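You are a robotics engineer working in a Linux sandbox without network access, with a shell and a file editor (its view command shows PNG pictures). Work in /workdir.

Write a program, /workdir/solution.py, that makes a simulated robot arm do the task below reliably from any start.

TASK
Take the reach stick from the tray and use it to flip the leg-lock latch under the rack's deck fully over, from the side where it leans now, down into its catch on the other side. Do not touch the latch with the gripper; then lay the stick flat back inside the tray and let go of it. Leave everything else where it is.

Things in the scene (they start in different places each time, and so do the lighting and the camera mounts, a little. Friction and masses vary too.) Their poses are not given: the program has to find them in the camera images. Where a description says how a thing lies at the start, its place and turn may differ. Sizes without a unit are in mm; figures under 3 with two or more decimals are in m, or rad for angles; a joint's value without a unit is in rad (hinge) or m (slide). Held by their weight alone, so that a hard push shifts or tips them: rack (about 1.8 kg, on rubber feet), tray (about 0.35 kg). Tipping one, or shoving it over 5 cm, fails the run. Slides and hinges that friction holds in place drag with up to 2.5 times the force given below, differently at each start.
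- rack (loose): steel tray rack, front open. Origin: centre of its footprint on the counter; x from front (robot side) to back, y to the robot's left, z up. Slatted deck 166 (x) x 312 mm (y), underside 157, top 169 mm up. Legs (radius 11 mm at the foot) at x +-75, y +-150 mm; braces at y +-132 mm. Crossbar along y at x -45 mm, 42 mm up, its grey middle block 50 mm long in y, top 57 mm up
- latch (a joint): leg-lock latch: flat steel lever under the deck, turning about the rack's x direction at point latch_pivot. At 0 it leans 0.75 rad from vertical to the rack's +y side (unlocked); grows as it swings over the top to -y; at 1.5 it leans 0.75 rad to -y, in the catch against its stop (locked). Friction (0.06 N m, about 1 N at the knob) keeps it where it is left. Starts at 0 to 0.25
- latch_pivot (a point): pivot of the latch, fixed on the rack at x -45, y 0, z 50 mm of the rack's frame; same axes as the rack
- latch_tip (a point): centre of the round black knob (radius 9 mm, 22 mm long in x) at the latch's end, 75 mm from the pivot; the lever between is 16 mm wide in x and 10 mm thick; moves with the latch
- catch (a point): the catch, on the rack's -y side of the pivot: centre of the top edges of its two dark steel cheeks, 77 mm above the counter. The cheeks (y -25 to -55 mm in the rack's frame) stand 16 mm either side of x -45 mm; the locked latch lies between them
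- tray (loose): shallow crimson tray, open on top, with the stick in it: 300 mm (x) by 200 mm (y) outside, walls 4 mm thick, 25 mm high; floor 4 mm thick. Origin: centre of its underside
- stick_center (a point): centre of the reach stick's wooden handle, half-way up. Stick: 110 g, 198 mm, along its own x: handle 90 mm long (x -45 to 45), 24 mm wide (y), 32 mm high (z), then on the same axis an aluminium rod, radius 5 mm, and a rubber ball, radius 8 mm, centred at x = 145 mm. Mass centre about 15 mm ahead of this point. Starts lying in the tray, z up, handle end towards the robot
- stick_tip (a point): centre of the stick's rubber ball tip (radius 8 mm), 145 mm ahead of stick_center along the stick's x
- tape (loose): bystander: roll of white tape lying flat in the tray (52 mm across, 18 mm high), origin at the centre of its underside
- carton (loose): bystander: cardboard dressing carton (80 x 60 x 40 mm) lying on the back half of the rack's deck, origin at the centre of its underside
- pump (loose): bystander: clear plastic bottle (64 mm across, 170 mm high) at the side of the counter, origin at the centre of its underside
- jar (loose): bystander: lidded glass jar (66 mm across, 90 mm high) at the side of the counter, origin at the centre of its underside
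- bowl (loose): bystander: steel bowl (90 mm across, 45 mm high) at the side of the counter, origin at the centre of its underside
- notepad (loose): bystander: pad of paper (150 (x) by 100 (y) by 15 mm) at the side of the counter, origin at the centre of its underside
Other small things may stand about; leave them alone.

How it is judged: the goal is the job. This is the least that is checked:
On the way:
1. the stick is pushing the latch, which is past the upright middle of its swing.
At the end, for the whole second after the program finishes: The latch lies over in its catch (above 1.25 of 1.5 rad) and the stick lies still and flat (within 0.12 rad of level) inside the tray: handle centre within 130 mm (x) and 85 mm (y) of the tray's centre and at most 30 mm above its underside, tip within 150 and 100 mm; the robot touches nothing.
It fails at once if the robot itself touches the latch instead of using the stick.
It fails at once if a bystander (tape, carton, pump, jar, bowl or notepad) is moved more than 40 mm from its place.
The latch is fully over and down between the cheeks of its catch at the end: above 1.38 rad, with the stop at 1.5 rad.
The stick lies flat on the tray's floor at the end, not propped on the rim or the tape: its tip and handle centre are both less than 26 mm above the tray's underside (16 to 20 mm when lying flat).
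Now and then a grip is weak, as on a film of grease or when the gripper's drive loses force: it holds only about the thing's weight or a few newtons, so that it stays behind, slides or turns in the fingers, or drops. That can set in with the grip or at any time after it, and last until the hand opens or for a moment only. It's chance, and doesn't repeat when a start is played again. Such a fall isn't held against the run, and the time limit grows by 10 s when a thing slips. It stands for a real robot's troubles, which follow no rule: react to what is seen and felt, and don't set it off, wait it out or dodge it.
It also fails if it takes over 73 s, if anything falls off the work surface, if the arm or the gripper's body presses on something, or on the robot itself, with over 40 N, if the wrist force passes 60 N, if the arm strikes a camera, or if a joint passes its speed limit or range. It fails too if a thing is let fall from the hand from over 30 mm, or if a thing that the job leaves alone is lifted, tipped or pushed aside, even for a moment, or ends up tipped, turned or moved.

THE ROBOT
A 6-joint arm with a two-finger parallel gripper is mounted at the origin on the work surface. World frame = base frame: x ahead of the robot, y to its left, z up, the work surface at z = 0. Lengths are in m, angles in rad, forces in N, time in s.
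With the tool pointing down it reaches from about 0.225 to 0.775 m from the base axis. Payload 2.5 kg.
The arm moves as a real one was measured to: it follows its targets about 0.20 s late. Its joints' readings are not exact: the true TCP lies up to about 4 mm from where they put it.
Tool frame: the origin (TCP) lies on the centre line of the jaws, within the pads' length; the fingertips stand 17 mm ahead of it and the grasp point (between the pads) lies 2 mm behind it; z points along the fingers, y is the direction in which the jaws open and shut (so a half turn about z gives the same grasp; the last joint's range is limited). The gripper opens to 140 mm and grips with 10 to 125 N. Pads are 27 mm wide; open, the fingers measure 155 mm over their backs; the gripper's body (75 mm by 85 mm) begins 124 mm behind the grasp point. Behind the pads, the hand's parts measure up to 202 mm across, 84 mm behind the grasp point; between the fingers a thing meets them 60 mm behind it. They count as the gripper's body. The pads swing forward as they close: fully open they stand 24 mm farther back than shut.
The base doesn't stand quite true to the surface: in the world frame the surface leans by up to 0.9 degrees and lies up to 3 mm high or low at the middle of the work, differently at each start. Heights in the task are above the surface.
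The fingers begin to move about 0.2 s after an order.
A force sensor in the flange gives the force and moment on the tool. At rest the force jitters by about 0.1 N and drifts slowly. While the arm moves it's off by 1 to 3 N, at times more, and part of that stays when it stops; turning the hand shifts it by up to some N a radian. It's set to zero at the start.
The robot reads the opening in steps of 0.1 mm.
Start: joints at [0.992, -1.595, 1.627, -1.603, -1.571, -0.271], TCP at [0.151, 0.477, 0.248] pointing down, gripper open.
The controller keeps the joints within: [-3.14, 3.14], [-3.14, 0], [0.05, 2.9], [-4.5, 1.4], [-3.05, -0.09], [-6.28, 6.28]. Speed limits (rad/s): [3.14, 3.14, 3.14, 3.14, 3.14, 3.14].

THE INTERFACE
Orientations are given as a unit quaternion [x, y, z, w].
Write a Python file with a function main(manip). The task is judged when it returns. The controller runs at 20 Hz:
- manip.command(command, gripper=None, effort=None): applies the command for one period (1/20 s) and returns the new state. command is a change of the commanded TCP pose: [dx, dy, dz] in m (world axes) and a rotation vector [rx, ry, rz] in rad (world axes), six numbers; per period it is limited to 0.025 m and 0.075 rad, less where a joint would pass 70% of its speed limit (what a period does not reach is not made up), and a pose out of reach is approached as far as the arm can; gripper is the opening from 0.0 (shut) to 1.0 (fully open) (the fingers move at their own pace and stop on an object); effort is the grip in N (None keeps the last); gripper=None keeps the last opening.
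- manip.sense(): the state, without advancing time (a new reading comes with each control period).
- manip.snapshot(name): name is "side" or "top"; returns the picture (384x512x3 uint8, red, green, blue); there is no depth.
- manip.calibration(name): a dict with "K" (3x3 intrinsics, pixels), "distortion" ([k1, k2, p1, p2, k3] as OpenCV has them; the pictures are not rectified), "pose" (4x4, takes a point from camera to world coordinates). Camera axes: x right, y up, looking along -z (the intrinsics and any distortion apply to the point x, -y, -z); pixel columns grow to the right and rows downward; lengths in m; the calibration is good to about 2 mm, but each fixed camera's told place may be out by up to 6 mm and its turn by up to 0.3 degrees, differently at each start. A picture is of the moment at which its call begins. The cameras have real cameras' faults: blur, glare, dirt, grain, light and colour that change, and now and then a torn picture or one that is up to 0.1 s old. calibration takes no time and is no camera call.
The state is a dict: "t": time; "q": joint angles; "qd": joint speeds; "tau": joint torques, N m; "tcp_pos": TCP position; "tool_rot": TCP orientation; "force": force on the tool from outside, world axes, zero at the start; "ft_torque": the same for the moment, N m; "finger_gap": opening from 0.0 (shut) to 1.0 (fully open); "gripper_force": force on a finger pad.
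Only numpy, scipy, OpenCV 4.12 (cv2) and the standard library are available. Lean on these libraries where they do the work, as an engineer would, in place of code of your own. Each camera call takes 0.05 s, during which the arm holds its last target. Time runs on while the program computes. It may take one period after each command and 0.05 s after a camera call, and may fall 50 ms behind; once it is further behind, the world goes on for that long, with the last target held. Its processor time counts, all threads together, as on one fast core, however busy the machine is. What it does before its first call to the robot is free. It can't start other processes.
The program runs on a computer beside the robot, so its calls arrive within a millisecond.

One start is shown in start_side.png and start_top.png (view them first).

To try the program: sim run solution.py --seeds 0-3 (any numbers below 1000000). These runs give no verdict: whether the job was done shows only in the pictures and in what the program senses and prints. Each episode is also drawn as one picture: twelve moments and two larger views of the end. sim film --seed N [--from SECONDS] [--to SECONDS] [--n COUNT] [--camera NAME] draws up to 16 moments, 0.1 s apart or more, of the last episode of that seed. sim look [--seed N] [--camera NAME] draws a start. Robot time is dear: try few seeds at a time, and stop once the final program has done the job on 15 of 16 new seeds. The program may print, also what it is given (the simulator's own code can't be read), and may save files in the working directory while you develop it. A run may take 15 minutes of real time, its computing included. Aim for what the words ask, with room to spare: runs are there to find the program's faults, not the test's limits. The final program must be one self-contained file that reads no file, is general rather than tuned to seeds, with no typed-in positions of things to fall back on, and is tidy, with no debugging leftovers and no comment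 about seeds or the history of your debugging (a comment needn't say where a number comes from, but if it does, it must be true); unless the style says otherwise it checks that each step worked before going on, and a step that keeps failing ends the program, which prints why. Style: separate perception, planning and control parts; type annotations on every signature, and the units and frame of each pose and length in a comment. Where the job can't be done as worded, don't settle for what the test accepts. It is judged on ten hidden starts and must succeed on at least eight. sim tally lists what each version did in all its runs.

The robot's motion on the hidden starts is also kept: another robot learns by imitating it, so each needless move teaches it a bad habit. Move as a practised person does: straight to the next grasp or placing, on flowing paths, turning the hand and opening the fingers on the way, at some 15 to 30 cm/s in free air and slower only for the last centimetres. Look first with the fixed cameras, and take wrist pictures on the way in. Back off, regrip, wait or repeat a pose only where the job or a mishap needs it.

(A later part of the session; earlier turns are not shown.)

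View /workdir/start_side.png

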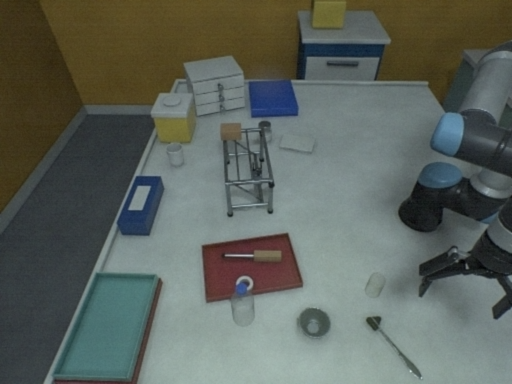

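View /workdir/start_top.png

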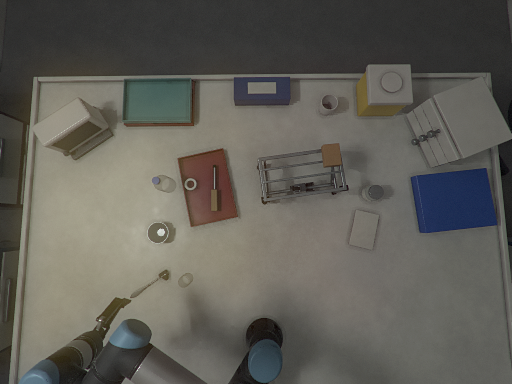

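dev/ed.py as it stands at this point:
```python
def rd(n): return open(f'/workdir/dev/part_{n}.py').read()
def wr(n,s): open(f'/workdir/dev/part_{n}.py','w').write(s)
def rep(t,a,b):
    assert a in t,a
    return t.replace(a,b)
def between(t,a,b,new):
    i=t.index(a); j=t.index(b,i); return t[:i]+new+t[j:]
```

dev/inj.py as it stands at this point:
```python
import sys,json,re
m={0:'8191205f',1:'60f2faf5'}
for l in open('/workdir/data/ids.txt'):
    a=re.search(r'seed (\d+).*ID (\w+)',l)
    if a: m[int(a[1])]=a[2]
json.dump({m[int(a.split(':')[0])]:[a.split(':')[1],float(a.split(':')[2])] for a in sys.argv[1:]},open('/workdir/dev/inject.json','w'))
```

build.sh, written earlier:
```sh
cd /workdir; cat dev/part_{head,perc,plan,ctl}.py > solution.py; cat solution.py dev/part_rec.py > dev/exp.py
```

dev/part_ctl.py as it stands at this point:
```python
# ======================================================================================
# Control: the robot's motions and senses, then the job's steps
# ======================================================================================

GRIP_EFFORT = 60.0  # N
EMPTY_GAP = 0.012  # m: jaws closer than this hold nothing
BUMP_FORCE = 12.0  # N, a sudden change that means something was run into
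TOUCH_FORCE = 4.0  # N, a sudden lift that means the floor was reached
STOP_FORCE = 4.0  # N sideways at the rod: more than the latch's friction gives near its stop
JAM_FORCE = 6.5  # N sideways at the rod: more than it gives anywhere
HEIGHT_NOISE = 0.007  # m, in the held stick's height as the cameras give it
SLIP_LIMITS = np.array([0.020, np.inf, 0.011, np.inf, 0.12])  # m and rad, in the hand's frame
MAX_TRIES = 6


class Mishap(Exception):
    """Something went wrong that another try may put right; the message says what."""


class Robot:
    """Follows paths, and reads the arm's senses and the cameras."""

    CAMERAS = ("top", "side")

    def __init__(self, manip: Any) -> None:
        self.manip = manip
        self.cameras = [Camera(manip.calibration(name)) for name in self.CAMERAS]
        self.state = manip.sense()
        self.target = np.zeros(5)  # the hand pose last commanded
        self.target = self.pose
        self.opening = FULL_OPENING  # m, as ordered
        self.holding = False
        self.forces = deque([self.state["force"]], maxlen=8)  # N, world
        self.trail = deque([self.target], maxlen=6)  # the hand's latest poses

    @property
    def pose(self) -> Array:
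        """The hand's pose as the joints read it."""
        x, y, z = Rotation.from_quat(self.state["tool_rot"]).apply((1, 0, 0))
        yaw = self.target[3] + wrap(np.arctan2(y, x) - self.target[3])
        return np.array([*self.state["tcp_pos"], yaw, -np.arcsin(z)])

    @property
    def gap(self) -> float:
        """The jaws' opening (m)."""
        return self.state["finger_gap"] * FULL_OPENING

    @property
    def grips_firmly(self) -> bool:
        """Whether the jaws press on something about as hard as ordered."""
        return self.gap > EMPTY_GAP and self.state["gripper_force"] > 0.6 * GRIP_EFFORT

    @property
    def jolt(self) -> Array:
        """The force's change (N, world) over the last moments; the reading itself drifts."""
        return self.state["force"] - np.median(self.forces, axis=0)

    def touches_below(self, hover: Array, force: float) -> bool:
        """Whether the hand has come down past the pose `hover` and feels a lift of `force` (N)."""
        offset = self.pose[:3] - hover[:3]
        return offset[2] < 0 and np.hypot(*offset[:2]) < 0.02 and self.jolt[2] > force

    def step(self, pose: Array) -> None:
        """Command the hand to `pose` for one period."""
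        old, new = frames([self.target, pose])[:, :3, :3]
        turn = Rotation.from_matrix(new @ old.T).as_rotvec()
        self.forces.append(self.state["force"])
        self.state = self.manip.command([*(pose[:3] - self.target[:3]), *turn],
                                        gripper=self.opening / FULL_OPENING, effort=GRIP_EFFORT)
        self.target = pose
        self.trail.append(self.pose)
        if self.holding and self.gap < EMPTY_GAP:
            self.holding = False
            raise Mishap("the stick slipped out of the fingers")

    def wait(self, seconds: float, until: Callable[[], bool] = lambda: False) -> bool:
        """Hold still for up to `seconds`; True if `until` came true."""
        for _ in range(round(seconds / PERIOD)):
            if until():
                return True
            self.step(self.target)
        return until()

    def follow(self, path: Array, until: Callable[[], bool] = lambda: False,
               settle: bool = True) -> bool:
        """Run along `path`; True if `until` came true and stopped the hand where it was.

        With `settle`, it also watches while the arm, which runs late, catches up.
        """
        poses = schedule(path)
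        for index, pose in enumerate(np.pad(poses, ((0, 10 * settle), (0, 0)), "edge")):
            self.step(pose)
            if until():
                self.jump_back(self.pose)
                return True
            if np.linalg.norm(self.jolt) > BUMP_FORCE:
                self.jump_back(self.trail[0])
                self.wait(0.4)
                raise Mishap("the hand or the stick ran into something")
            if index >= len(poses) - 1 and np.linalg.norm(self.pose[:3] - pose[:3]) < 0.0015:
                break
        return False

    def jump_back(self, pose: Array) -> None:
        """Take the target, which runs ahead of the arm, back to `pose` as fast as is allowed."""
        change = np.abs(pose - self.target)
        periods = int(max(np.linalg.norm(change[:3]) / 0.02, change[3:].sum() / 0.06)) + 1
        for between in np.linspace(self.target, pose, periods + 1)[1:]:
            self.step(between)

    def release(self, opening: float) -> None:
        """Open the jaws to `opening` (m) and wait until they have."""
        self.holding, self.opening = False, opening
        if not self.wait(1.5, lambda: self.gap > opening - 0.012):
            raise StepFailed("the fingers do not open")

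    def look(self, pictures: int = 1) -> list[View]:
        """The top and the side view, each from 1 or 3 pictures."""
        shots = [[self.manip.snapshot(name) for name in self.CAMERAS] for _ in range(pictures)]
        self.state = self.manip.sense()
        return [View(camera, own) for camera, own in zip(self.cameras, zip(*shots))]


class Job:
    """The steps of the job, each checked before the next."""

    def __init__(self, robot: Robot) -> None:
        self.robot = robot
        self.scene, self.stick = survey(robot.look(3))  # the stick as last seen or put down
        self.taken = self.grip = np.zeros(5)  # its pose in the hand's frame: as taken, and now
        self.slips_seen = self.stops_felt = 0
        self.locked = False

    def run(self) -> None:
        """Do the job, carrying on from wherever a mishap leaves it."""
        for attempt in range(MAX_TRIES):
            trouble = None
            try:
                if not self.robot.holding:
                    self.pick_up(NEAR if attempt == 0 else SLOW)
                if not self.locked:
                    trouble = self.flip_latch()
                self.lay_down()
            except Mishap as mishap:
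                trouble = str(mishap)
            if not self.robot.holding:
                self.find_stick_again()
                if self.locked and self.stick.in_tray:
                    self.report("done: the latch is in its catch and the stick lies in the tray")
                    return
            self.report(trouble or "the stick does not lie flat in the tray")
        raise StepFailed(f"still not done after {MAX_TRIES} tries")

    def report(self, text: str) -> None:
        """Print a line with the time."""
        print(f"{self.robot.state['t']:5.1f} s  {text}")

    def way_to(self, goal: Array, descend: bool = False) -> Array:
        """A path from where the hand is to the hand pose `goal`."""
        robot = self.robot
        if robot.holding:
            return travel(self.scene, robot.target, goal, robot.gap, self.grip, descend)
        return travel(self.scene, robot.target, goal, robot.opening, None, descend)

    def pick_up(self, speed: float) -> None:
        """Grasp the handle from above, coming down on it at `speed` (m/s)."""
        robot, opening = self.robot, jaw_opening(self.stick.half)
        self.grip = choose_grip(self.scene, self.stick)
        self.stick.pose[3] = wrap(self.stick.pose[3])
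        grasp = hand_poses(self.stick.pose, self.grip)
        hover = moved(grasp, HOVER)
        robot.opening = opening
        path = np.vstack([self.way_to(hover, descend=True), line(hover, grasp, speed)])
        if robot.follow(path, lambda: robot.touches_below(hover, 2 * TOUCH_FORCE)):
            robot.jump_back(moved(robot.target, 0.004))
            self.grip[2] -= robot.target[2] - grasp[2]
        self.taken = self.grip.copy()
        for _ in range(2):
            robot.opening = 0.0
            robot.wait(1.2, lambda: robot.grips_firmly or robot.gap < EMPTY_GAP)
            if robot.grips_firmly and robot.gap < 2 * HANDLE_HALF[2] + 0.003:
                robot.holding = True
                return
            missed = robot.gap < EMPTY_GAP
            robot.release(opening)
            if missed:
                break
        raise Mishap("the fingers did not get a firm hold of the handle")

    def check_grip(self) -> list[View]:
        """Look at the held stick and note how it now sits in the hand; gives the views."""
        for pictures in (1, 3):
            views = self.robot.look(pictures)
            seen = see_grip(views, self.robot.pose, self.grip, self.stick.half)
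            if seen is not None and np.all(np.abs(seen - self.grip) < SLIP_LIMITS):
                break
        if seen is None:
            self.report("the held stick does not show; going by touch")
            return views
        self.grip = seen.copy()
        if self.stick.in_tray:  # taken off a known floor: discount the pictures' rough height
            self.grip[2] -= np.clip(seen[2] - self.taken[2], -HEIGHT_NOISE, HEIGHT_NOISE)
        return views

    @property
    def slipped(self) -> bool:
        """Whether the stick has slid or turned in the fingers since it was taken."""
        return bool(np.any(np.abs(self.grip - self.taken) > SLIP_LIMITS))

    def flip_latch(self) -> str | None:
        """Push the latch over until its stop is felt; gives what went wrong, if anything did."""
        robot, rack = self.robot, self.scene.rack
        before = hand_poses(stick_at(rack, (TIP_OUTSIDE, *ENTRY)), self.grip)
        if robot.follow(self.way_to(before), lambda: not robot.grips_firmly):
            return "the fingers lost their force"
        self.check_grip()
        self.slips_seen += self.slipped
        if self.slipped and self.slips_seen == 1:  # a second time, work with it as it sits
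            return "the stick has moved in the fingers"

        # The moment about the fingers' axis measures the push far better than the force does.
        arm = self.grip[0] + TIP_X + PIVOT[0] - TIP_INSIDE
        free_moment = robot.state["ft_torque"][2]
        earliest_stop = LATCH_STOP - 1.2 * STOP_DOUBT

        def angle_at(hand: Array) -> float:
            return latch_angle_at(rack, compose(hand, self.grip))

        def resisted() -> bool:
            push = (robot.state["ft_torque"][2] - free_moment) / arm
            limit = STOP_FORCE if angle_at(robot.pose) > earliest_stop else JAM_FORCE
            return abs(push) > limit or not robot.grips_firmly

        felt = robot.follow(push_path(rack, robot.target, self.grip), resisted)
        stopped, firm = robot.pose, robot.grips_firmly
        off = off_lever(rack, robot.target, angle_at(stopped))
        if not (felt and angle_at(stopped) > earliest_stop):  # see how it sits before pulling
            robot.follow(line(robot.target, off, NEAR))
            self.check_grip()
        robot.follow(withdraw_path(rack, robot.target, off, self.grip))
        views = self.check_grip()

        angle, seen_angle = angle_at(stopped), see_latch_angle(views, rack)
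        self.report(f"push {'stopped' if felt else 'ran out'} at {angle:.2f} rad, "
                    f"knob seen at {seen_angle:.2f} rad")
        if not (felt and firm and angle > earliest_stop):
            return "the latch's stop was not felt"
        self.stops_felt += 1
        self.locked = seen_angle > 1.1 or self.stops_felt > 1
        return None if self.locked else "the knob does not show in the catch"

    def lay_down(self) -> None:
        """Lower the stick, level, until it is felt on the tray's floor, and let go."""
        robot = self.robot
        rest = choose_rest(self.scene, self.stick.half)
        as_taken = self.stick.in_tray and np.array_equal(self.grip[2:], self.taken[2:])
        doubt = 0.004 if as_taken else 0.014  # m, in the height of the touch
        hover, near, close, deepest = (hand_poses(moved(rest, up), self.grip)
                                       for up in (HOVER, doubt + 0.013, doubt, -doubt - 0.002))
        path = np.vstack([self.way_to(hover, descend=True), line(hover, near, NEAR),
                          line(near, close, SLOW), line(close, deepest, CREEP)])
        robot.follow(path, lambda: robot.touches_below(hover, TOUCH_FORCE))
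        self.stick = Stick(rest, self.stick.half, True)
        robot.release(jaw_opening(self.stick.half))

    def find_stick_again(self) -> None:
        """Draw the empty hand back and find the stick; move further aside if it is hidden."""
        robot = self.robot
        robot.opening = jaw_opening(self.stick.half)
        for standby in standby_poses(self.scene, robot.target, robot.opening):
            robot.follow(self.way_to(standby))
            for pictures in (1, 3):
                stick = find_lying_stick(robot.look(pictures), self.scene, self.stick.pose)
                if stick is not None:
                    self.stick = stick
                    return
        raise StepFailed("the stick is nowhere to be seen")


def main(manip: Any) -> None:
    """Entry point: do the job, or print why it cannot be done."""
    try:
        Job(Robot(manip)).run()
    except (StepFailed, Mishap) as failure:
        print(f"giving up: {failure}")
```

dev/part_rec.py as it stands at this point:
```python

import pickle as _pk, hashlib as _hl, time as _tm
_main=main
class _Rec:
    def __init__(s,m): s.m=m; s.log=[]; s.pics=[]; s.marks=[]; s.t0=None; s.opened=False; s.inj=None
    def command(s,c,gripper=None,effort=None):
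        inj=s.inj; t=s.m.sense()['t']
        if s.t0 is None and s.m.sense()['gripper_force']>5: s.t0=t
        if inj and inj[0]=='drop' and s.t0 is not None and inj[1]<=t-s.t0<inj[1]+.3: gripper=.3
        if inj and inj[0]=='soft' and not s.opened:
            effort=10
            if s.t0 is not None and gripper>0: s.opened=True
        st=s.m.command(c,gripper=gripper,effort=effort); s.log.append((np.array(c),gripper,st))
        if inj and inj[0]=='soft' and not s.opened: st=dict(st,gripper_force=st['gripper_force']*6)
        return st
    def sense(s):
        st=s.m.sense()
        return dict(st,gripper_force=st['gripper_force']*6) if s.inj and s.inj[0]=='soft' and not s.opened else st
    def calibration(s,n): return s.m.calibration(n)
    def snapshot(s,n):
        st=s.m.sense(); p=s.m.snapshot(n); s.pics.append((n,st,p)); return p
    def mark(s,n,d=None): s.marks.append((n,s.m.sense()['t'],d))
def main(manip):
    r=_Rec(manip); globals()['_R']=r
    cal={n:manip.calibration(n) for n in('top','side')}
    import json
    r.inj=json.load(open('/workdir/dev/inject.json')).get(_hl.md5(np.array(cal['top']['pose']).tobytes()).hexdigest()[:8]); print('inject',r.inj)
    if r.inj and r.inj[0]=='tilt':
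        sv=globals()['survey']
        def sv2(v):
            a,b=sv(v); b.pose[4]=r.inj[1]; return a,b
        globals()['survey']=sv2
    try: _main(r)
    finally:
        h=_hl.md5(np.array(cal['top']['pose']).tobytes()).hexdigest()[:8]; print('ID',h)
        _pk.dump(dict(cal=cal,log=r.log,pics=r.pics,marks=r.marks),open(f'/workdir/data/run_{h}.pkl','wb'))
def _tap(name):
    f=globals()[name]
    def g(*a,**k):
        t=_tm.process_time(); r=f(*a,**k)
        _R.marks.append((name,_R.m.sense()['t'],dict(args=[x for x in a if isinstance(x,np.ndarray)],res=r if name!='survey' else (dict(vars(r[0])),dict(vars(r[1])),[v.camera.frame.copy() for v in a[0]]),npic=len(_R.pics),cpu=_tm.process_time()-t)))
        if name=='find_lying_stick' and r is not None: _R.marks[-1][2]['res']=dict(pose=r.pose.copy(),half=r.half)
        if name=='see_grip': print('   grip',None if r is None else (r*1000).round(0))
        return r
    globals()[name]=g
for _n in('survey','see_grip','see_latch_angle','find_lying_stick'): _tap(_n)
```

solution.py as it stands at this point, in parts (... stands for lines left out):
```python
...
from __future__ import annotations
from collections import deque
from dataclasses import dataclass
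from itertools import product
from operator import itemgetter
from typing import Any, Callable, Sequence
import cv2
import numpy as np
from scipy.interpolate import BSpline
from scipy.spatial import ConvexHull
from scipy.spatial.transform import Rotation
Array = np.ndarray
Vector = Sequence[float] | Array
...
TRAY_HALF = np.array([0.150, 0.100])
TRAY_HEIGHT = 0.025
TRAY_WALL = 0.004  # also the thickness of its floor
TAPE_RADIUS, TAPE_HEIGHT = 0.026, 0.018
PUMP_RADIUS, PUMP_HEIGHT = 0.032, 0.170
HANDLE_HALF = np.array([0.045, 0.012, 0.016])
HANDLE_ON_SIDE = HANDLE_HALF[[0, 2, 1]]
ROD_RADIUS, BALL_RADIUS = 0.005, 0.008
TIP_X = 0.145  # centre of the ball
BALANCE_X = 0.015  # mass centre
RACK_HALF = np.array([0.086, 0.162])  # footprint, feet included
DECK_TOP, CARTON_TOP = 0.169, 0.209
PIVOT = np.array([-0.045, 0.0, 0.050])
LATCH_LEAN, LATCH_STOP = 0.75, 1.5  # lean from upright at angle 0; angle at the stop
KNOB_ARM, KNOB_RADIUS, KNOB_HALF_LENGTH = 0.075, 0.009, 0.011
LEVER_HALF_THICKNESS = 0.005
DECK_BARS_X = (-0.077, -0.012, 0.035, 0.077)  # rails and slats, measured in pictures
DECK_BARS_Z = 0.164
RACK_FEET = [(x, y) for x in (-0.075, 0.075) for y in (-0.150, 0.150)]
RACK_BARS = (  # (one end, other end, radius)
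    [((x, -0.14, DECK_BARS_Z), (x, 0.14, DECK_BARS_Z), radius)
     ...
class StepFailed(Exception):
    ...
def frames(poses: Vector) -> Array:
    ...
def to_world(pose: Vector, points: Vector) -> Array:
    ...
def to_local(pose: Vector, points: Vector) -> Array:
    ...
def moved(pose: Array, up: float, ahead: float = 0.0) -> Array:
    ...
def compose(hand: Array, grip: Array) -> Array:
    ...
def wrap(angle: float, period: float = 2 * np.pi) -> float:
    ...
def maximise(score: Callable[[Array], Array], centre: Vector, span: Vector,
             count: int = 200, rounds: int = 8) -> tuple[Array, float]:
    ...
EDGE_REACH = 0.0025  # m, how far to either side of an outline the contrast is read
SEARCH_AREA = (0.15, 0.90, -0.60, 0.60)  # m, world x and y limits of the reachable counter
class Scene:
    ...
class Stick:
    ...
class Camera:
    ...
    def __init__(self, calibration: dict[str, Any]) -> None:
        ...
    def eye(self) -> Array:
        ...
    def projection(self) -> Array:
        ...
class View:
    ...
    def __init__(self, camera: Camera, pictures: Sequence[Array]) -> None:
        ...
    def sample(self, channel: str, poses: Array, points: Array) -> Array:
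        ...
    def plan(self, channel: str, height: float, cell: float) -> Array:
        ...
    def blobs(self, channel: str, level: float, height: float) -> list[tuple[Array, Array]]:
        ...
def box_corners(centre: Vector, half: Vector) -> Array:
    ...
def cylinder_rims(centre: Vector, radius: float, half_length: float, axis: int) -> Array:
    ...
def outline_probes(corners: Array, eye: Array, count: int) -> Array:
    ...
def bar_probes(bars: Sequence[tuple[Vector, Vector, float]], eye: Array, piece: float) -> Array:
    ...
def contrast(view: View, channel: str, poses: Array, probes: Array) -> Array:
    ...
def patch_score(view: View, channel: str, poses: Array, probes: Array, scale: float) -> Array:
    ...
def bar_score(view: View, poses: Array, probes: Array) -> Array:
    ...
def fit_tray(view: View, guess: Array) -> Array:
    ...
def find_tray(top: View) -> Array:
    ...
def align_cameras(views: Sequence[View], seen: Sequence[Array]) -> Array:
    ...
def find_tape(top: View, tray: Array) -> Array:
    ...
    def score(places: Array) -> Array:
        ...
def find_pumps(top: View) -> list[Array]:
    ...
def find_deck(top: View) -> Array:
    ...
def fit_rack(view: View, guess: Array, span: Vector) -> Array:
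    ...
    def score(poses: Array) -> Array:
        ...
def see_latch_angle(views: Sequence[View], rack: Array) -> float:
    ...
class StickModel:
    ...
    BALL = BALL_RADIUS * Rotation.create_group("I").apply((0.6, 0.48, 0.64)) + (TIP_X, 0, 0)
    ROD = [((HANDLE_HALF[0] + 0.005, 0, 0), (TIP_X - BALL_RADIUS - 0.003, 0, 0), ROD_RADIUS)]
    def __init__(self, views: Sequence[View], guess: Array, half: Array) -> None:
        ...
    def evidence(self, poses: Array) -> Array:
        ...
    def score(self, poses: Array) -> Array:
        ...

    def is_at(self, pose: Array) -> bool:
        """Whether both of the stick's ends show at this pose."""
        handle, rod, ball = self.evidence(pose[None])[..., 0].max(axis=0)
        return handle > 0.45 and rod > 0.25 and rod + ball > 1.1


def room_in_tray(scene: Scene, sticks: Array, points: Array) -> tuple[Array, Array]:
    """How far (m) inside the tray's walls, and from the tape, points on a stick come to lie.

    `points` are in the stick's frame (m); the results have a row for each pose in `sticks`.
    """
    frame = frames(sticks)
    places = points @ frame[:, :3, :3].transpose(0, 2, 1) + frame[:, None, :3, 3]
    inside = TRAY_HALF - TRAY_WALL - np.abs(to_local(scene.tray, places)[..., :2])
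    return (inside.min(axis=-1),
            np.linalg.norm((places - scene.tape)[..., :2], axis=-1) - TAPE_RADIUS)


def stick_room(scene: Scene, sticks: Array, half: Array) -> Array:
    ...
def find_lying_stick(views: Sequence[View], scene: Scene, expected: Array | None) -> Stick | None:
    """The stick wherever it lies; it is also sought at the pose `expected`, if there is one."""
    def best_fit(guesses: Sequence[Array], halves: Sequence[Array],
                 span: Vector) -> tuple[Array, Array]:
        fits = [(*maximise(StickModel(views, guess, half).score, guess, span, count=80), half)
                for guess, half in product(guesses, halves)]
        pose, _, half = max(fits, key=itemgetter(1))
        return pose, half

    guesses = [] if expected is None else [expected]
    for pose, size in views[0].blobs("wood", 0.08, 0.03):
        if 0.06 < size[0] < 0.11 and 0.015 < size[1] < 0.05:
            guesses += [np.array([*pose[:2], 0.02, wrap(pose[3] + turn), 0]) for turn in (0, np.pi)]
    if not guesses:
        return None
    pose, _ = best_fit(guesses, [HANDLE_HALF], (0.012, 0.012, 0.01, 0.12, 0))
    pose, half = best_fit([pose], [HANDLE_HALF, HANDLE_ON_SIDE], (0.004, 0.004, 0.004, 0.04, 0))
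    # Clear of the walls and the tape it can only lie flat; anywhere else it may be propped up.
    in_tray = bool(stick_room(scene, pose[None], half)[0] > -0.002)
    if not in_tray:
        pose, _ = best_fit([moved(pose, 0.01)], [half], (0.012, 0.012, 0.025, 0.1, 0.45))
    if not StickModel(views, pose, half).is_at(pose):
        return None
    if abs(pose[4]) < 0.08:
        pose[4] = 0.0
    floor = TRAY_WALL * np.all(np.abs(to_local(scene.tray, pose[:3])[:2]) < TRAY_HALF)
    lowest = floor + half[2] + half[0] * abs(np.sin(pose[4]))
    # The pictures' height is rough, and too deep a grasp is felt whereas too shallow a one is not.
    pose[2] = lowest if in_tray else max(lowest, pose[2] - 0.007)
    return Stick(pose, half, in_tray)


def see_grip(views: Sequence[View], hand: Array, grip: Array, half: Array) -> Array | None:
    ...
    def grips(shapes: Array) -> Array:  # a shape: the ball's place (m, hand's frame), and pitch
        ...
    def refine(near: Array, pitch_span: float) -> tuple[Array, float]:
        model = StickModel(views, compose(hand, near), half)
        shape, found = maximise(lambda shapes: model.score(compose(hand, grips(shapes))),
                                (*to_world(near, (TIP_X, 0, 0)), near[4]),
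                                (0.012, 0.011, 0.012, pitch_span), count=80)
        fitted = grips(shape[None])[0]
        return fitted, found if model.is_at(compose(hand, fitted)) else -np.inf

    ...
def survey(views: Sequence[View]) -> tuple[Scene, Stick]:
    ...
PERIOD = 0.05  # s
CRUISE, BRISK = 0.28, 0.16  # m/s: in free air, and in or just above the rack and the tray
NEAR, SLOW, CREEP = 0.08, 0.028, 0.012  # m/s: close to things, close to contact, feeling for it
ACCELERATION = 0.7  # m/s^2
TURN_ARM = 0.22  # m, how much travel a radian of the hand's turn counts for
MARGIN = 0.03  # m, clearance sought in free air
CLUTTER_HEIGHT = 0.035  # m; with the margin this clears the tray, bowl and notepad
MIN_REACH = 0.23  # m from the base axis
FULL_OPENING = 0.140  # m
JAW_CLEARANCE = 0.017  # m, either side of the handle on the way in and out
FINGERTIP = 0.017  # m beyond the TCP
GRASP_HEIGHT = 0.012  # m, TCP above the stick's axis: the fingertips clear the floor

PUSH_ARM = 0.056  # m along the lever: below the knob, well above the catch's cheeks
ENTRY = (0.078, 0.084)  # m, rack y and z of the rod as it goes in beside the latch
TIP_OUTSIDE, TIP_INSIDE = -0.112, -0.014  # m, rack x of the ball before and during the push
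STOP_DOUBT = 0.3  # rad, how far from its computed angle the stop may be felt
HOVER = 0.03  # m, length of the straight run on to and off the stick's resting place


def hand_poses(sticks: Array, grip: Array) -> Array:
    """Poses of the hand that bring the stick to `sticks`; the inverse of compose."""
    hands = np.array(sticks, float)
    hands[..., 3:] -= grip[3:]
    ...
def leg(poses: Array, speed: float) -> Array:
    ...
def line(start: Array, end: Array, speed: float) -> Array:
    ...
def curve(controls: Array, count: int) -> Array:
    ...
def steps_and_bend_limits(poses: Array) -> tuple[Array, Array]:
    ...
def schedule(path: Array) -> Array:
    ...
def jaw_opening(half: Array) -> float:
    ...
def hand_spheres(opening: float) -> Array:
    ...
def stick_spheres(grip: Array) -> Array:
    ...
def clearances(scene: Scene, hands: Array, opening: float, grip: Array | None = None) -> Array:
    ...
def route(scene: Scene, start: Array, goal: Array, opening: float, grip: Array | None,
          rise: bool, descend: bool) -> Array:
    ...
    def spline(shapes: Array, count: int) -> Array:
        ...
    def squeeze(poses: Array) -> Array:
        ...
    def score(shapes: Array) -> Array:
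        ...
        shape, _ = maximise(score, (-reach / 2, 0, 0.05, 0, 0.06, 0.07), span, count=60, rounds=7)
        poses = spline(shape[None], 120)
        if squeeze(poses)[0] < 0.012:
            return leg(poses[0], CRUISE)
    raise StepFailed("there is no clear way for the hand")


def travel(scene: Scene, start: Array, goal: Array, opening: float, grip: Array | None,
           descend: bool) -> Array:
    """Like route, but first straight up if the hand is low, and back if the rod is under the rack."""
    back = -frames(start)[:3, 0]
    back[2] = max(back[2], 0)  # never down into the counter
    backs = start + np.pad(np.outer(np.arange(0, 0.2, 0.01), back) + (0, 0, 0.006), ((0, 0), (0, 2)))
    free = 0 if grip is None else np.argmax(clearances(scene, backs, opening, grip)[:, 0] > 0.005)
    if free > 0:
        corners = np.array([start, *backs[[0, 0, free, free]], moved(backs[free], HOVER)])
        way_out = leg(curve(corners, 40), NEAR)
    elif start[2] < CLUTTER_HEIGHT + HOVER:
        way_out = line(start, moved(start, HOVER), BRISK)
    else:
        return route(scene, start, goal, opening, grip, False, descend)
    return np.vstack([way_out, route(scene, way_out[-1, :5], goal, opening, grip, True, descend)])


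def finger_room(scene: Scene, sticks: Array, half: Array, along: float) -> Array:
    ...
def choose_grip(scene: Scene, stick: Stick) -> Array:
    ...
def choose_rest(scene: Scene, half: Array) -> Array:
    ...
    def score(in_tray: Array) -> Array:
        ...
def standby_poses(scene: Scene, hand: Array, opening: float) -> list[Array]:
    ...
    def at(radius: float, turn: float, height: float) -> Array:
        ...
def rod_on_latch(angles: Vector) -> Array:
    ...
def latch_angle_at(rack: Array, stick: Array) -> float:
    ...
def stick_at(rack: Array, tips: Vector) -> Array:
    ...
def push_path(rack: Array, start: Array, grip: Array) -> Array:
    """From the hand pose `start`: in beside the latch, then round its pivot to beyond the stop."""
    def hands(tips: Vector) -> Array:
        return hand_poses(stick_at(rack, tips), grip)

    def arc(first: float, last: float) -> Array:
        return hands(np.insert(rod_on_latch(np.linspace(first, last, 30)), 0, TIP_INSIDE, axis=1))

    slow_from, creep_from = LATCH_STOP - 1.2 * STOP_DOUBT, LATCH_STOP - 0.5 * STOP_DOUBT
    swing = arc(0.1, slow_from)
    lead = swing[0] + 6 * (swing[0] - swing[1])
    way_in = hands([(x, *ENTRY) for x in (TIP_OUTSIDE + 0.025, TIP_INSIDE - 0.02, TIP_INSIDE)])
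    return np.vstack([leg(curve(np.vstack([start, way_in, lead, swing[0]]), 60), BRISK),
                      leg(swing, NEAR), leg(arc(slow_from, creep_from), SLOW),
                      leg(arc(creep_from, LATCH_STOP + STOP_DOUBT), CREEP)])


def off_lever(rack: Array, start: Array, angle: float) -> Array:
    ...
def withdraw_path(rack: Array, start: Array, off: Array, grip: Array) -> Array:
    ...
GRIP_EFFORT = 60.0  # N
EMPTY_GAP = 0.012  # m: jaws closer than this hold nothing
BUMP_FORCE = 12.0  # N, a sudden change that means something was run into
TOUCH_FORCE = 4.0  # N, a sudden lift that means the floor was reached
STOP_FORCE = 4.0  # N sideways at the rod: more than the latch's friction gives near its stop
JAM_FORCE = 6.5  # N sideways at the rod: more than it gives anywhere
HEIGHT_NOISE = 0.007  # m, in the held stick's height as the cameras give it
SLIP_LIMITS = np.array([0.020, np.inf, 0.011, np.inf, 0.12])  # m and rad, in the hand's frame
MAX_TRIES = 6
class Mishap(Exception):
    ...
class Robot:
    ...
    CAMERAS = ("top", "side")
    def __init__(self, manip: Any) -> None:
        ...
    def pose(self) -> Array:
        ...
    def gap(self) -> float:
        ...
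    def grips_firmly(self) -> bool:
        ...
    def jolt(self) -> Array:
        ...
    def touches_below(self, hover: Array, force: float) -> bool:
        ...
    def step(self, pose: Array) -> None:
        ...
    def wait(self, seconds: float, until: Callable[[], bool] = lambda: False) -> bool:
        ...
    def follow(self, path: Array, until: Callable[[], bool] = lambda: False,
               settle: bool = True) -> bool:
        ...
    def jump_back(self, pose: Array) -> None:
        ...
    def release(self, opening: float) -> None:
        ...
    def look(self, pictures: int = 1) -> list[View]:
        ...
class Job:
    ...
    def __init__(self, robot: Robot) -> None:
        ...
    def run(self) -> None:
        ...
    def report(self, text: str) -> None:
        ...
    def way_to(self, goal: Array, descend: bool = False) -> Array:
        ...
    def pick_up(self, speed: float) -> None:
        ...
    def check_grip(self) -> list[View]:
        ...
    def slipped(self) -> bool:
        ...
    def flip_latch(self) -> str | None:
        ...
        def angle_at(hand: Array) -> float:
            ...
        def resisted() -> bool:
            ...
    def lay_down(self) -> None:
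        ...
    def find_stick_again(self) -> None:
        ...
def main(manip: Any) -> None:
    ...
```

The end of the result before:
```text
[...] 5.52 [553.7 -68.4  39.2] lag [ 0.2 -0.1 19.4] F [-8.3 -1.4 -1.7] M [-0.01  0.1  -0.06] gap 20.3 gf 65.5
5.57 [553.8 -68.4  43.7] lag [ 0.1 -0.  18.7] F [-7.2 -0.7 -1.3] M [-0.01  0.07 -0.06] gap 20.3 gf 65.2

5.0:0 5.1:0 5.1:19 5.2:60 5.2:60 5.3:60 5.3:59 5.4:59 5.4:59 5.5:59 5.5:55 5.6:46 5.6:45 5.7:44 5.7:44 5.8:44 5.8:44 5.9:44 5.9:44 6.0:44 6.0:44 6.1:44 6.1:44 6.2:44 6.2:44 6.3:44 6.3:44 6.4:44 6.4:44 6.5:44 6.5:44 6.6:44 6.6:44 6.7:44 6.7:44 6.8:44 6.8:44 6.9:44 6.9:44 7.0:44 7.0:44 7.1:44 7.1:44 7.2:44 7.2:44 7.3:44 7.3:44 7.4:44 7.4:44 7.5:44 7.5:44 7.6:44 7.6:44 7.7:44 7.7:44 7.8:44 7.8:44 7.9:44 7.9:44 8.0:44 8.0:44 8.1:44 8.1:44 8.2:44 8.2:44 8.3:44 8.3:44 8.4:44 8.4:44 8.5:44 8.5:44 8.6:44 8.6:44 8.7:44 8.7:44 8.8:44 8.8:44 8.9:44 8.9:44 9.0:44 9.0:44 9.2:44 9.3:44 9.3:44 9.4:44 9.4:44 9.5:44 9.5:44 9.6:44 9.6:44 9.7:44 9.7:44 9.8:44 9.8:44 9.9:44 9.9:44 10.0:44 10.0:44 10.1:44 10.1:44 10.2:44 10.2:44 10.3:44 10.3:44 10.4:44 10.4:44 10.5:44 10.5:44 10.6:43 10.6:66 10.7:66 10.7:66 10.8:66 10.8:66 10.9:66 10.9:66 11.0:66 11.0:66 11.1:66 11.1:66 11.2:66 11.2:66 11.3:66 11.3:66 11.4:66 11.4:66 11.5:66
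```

```bash
cd /workdir/dev; python3 - <<'E'
from ed import *
s=rd('perc')
s=between(s,"    def is_at","def room_in_tray",'''    def is_at(self, pose: Array, least_handle: float) -> bool:
        """Whether rod and ball show at this pose, and the handle with at least this evidence."""
        handle, rod, ball = self.evidence(pose[None])[..., 0].max(axis=0)
        return handle > least_handle and rod > 0.25 and rod + ball > 1.1


''')
s=rep(s,".is_at(pose):",".is_at(pose, 0.5):")
s=rep(s,"model.is_at(compose(hand, fitted))","model.is_at(compose(hand, fitted), 0.2)")
wr('perc',s)
p=rd('plan')
p=rep(p,"    elif start[2] < CLUTTER_HEIGHT + HOVER:","    elif is_close(start, goal):\n        return line(start, goal, BRISK)\n    elif start[2] < CLUTTER_HEIGHT + HOVER:")
p=rep(p,"def travel(",'''def is_close(hand: Array, other: Array) -> bool:
    """Whether two hand poses are about one above the other and face the same way."""
    return np.hypot(*(hand - other)[:2]) < 0.04 and abs(hand[3] - other[3]) < 0.2


def travel(''')
wr('plan',p)
E
cat > part_ctl.py <<'E'
# ======================================================================================
# Control: the robot's motions and senses, then the job's steps
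# ======================================================================================

GRIP_EFFORT = 60.0  # N
FIRM_FORCE = 48.0  # N on a pad; the reading sags below this when the grip is weak
EMPTY_GAP = 0.012  # m: jaws closer than this hold nothing
BUMP_FORCE = 12.0  # N, a sudden change that means something was run into
TOUCH_FORCE = 4.0  # N, a sudden lift that means the floor was reached
STOP_FORCE = 4.0  # N sideways at the rod: more than the latch's friction gives near its stop
JAM_FORCE = 6.5  # N sideways at the rod: more than it gives anywhere
HEIGHT_NOISE = 0.007  # m, in the held stick's height as the cameras give it
SLIP_LIMITS = np.array([0.020, np.inf, 0.011, np.inf, 0.12])  # m and rad, in the hand's frame
MAX_TRIES = 6


class Mishap(Exception):
    """Something went wrong that another try may put right; the message says what."""


class Robot:
    """Follows paths, and reads the arm's senses and the cameras."""

    CAMERAS = ("top", "side")

    def __init__(self, manip: Any) -> None:
        self.manip = manip
        self.cameras = [Camera(manip.calibration(name)) for name in self.CAMERAS]
        self.state = manip.sense()
        self.target = self.read_pose(0.0)  # the hand pose last commanded
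        self.opening = FULL_OPENING  # m, as ordered
        self.holding = False
        self.weak_periods = 0  # how long the grip has now been weak
        self.wavered = False  # whether it has been weak at all since the fingers closed
        self.forces = deque([self.state["force"]], maxlen=8)  # N, world: the latest readings
        self.trail = deque([self.target], maxlen=6)  # the hand's latest poses

    def read_pose(self, near_yaw: float) -> Array:
        """The hand's pose as the joints read it, its yaw within half a turn of `near_yaw`."""
        x, y, z = Rotation.from_quat(self.state["tool_rot"]).apply((1, 0, 0))
        yaw = near_yaw + wrap(np.arctan2(y, x) - near_yaw)
        return np.array([*self.state["tcp_pos"], yaw, -np.arcsin(z)])

    @property
    def pose(self) -> Array:
        """The hand's pose."""
        return self.read_pose(self.target[3])

    @property
    def gap(self) -> float:
        """The jaws' opening (m)."""
        return self.state["finger_gap"] * FULL_OPENING

    @property
    def jolt(self) -> Array:
        """The force's change (N, world) over the last moments; the reading itself drifts."""
        return self.state["force"] - np.median(self.forces, axis=0)

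    def grips_firmly(self) -> bool:
        """Whether the jaws press on something about as hard as ordered."""
        return self.gap > EMPTY_GAP and self.state["gripper_force"] > FIRM_FORCE

    def grip_failing(self) -> bool:
        """Whether the grip is weak for more than a flicker."""
        return self.weak_periods > 3

    def touches_below(self, hover: Array, force: float) -> bool:
        """Whether the hand has come down past the pose `hover` and feels a lift of `force` (N)."""
        return self.pose[2] < hover[2] and is_close(self.pose, hover) and self.jolt[2] > force

    def step(self, pose: Array) -> None:
        """Command the hand to `pose` for one period, minding the grip."""
        old, new = frames([self.target, pose])[:, :3, :3]
        turn = Rotation.from_matrix(new @ old.T).as_rotvec()
        self.forces.append(self.state["force"])
        self.state = self.manip.command([*(pose[:3] - self.target[:3]), *turn],
                                        gripper=self.opening / FULL_OPENING, effort=GRIP_EFFORT)
        self.target = pose
        self.trail.append(self.pose)
        weak = self.holding and not self.grips_firmly()
        self.weak_periods = self.weak_periods + 1 if weak else 0
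        self.wavered = self.holding and (self.wavered or weak)
        if self.holding and self.gap < EMPTY_GAP:
            self.holding = False
            raise Mishap("the stick slipped out of the fingers")

    def wait(self, seconds: float, until: Callable[[], bool] = lambda: False) -> bool:
        """Hold still for up to `seconds`; True if `until` came true."""
        for _ in range(round(seconds / PERIOD)):
            if until():
                return True
            self.step(self.target)
        return until()

    def follow(self, path: Array, until: Callable[[], bool] = lambda: False) -> bool:
        """Run along `path` until the arm, which runs late, is there; True if `until` cut it short."""
        poses = schedule(path)
        for index, pose in enumerate(np.pad(poses, ((0, 10), (0, 0)), "edge")):
            self.step(pose)
            if until():
                return True
            if np.linalg.norm(self.jolt) > BUMP_FORCE:
                self.recoil(self.trail[0])
                self.wait(0.4)
                raise Mishap("the hand or the stick ran into something")
            if index >= len(poses) - 1 and np.linalg.norm(self.pose[:3] - pose[:3]) < 0.0015:
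                break
        return False

    def recoil(self, pose: Array) -> None:
        """Take the target, which runs ahead of the arm, back to `pose` as fast as is allowed."""
        change = np.abs(pose - self.target)
        periods = int(max(np.linalg.norm(change[:3]) / 0.02, change[3:].sum() / 0.06)) + 1
        for between in np.linspace(self.target, pose, periods + 1)[1:]:
            self.step(between)

    def release(self, opening: float) -> None:
        """Open the jaws to `opening` (m) and wait until they are well clear."""
        self.holding, self.opening = False, opening
        if not self.wait(1.5, lambda: self.gap > opening - 0.012):
            raise StepFailed("the fingers do not open")

    def look(self, pictures: int) -> list[View]:
        """The top and the side view, each from 1 or 3 pictures."""
        shots = [[self.manip.snapshot(name) for name in self.CAMERAS] for _ in range(pictures)]
        self.state = self.manip.sense()
        return [View(camera, own) for camera, own in zip(self.cameras, zip(*shots))]


class Job:
    """The steps of the job, each checked before the next."""

    def __init__(self, robot: Robot) -> None:
        self.robot = robot
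        self.scene, self.stick = survey(robot.look(3))  # the stick as last seen or put down
        self.taken = self.grip = np.zeros(5)  # its pose in the hand's frame: as taken, and now
        self.slips_seen = self.stops_felt = 0
        self.locked = False

    def run(self) -> None:
        """Do the job, carrying on from wherever a mishap leaves it."""
        for _ in range(MAX_TRIES):
            try:
                if not self.robot.holding:
                    self.pick_up()
                if not self.locked:
                    self.flip_latch()
                self.lay_down()
                if not self.locked:
                    continue  # with a fresh grip, where the stick now lies
            except Mishap as mishap:
                self.report(str(mishap))
            if not self.robot.holding:
                self.find_stick_again()
                if self.locked and self.stick.in_tray:
                    self.report("done: the latch is in its catch and the stick lies in the tray")
                    return
                self.report("taking the stick again")
        raise StepFailed(f"the troubles above did not clear in {MAX_TRIES} tries")

    def report(self, text: str) -> None:
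        """Print a line with the time."""
        print(f"{self.robot.state['t']:5.1f} s  {text}")

    def way_to(self, goal: Array, descend: bool = False) -> Array:
        """A path from where the hand is to the hand pose `goal`."""
        robot = self.robot
        opening, grip = (robot.gap, self.grip) if robot.holding else (robot.opening, None)
        return travel(self.scene, robot.target, goal, opening, grip, descend)

    def pick_up(self) -> None:
        """Grasp the handle from above."""
        robot, opening = self.robot, jaw_opening(self.stick.half)
        self.grip = choose_grip(self.scene, self.stick)
        grasp = hand_poses(self.stick.pose, self.grip)
        hover = moved(grasp, HOVER)
        robot.opening = opening
        if robot.target[2] < hover[2] and is_close(robot.target, grasp):  # already astride it
            path = line(robot.target, grasp, NEAR)
        else:
            path = np.vstack([self.way_to(hover, descend=True),
                              line(hover, grasp, NEAR if self.stick.in_tray else SLOW)])
        if robot.follow(path, lambda: robot.touches_below(hover, 2 * TOUCH_FORCE)):
            robot.recoil(moved(robot.pose, 0.004))
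            self.grip[2] -= robot.target[2] - grasp[2]
        self.taken = self.grip.copy()
        for _ in range(2):
            robot.opening = 0.0
            robot.wait(1.0, lambda: robot.grips_firmly() or robot.gap < EMPTY_GAP)
            if robot.grips_firmly() and robot.gap < 2 * HANDLE_HALF[2] + 0.003:
                robot.holding = True
                return
            missed = robot.gap < EMPTY_GAP
            robot.release(opening)
            if missed:
                break
        raise Mishap("the fingers did not get a firm hold of the handle")

    def check_grip(self) -> list[View]:
        """Look at the held stick and note how it now sits in the hand; gives the views."""
        for pictures in (1, 3):
            views = self.robot.look(pictures)
            seen = see_grip(views, self.robot.pose, self.grip, self.stick.half)
            if seen is not None and np.all(np.abs(seen - self.grip) < SLIP_LIMITS + HEIGHT_NOISE):
                break
        if seen is None:
            self.report("the held stick does not show; going by touch")
            return views
        self.grip = seen.copy()
        if self.stick.in_tray:  # taken off a known floor: discount the pictures' rough height
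            self.grip[2] -= np.clip(seen[2] - self.taken[2], -HEIGHT_NOISE, HEIGHT_NOISE)
        return views

    def flip_latch(self) -> None:
        """Carry the stick to the rack and push the latch over; sets `locked` if that worked."""
        robot, rack = self.robot, self.scene.rack
        before = hand_poses(stick_at(rack, (TIP_OUTSIDE, *ENTRY)), self.grip)
        if robot.follow(self.way_to(before), robot.grip_failing):
            self.report("the grip went weak; setting the stick down for a fresh one")
            return
        self.check_grip()
        if np.any(np.abs(self.grip - self.taken) > SLIP_LIMITS):
            self.slips_seen += 1
            if self.slips_seen == 1:  # if it looks so again, work with it as it sits
                self.report("the stick moved in the fingers; setting it down for a fresh grip")
                return

        resisted = self.push()
        stopped = robot.target
        angle = latch_angle_at(rack, compose(stopped, self.grip))
        off = off_lever(rack, stopped, angle)
        if robot.wavered or not resisted or angle < EARLIEST_STOP:  # see how it sits, then pull
            robot.follow(line(stopped, off, NEAR))
            self.check_grip()
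        robot.follow(withdraw_path(rack, robot.target, off, self.grip))

        seen_angle = see_latch_angle(self.check_grip(), rack)
        angle = latch_angle_at(rack, compose(stopped, self.grip))
        if resisted and angle > EARLIEST_STOP:
            self.stops_felt += 1
            self.locked = seen_angle > EARLIEST_STOP or self.stops_felt > 1
        self.report(f"latch {'locked' if self.locked else 'not known to be locked'}: "
                    f"{'resistance felt' if resisted else 'push ended'} at {angle:.2f} rad, "
                    f"knob seen at {seen_angle:.2f} rad")

    def push(self) -> bool:
        """Reach in and swing the latch over; True if the push ended against something firm."""
        robot, rack = self.robot, self.scene.rack
        # The moment about the upright measures the sideways push far better than the force does.
        arm = self.grip[0] + TIP_X + PIVOT[0] - TIP_INSIDE  # m
        free_moment = robot.state["ft_torque"][2]

        def resisted() -> bool:
            near_stop = latch_angle_at(rack, compose(robot.pose, self.grip)) > EARLIEST_STOP
            force = abs(robot.state["ft_torque"][2] - free_moment) / arm
            return force > (STOP_FORCE if near_stop else JAM_FORCE)

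        robot.follow(push_path(rack, robot.target, self.grip),
                     lambda: resisted() or robot.grip_failing())
        outcome = resisted()
        robot.recoil(robot.pose)
        return outcome

    def lay_down(self) -> None:
        """Lower the stick, level, until it is felt on the tray's floor, and let go."""
        robot, stick = self.robot, self.stick
        just_lifted = stick.in_tray and is_close(robot.pose, hand_poses(stick.pose, self.grip))
        rest = stick.pose if just_lifted else choose_rest(self.scene, stick.half)
        as_taken = stick.in_tray and np.array_equal(self.grip[2:], self.taken[2:])
        doubt = 0.004 if as_taken and not robot.wavered else 0.013  # m, in the height of the touch
        hover, near, close, deepest = (hand_poses(moved(rest, up), self.grip)
                                       for up in (HOVER, doubt + 0.013, doubt, -doubt - 0.002))
        path = np.vstack([self.way_to(hover, descend=True), line(hover, near, NEAR),
                          line(near, close, SLOW), line(close, deepest, CREEP)])
        force = TOUCH_FORCE if robot.grips_firmly() else TOUCH_FORCE / 2
        if robot.follow(path, lambda: robot.touches_below(hover, force)):
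            robot.recoil(robot.pose)
        between_jaws = compose(robot.target, self.grip * (1, 0, 1, 1, 1))
        self.stick = Stick(np.append(between_jaws[:2], rest[2:]), stick.half, True)
        robot.release(jaw_opening(stick.half))

    def find_stick_again(self) -> None:
        """Draw the empty hand back and find the stick; move further aside if it is hidden."""
        robot = self.robot
        robot.opening = jaw_opening(self.stick.half)
        for standby in standby_poses(self.scene, robot.target, robot.opening):
            robot.follow(self.way_to(standby))
            for pictures in (1, 3):
                stick = find_lying_stick(robot.look(pictures), self.scene, self.stick.pose)
                if stick is not None:
                    self.stick = stick
                    return
        raise StepFailed("the stick is nowhere to be seen")


def main(manip: Any) -> None:
    """Entry point: do the job, or print why it cannot be done."""
    try:
        Job(Robot(manip)).run()
    except (StepFailed, Mishap) as failure:
        print(f"giving up: {failure}")
E
python3 - <<'E'
from ed import *
p=rd('plan')
p=rep(p,"STOP_DOUBT = 0.3  # rad, how far from its computed angle the stop may be felt\n","EARLIEST_STOP, LATEST_STOP = 1.14, 1.8  # rad: computed angles at which the stop may be met\nCREEP_FROM = 1.37  # rad\n")
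p=rep(p,"    slow_from, creep_from = LATCH_STOP - 1.2 * STOP_DOUBT, LATCH_STOP - 0.5 * STOP_DOUBT\n","")
p=p.replace("slow_from","EARLIEST_STOP").replace("creep_from","CREEP_FROM").replace("LATCH_STOP + STOP_DOUBT","LATEST_STOP")
wr('plan',p)
r=rd('rec')
r=rep(r,"        if inj and inj[0]=='soft' and not s.opened: st=","        if inj and inj[0]=='sag' and s.t0 is not None and not s.opened:\n            s.opened=gripper>0\n            if t-s.t0>inj[1]: st=dict(st,gripper_force=st['gripper_force']*.3)\n        if inj and inj[0]=='soft' and not s.opened: st=")
wr('rec',r)
E
bash build.sh; python3 inj.py 2:sag:0.25 3:sag:5.5 4:tilt:-0.3 5:sag:1.5; cd ..; sim run dev/exp.py --seeds 2-5 | grep -v drawn
```

```text
seed 2: ran (20.97 s, 0.32 s of it while the program computed)
  peaks (forces smoothed over 0.04 s; joint_speed as a share of its limit): {'wrist_N': 17.15, 'joint_speed': 0.21}
  printed:
    inject ['sag', 0.25]
      4.9 s  the grip went weak; setting the stick down for a fresh one
       grip [-18.   9. -11.   0.   0.]
       grip [-18.   7. -14.   0.   0.]
     14.7 s  latch locked: resistance felt at 1.59 rad, knob seen at 1.50 rad
     19.6 s  done: the latch is in its catch and the stick lies in the tray
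    ID c0e93d52
seed 3: ran (30.64 s, 0.59 s of it while the program computed)
  peaks (forces smoothed over 0.04 s; joint_speed as a share of its limit): {'wrist_N': 15.61, 'joint_speed': 0.22}
  printed:
    inject ['sag', 5.5]
       grip [-21.  -3. -21.   0.   0.]
       grip [-20.  -3. -18.   0.   0.]
       grip [-20.  -2. -18.   0.   0.]
     12.8 s  latch not known to be locked: push ended at 1.46 rad, knob seen at 1.45 rad
       grip [-15.  -3. -20.   0.   0.]
       grip [-15.  -2. -17.   0.   0.]
     24.5 s  latch locked: resistance felt at 1.48 rad, knob seen at 1.45 rad
     29.3 s  done: the latch is in its catch and the stick lies in the tray
    ID 613c0f48
seed 4: ran (28.77 s, 0.62 s of it while the program computed)
  peaks (forces smoothed over 0.04 s; joint_speed as a share of its limit): {'wrist_N': 10.17, 'joint_speed': 0.21}
  printed:
    inject ['tilt', -0.3]
       grip [-14.   1. -15.   0. 321.]
       grip [-15.   1. -14.   0. 320.]
      6.9 s  the stick moved in the fingers; setting it down for a fresh grip
     12.2 s  the grip went weak; setting the stick down for a fresh one
     12.3 s  the stick slipped out of the fingers
     13.7 s  taking the stick again
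       grip [-16.   2. -16.   0.   0.]
       grip [-14.   1. -16.   0.   0.]
     22.4 s  latch locked: resistance felt at 1.51 rad, knob seen at 1.50 rad
     27.3 s  done: the latch is in its catch and the stick lies in the tray
    ID 697dd45a
seed 5: ran (26.07 s, 0.47 s of it while the program computed)
  peaks (forces smoothed over 0.04 s; joint_speed as a share of its limit): {'wrist_N': 16.79, 'joint_speed': 0.24}
  printed:
    inject ['sag', 1.5]
      7.1 s  the grip went weak; setting the stick down for a fresh one
       grip [-12.   2. -19.   0.   0.]
       grip [-11.   3. -18.   0.   0.]
     19.0 s  latch locked: resistance felt at 1.43 rad, knob seen at 1.50 rad
     24.7 s  done: the latch is in its catch and the stick lies in the tray
    ID 566dabf8
4 run
```

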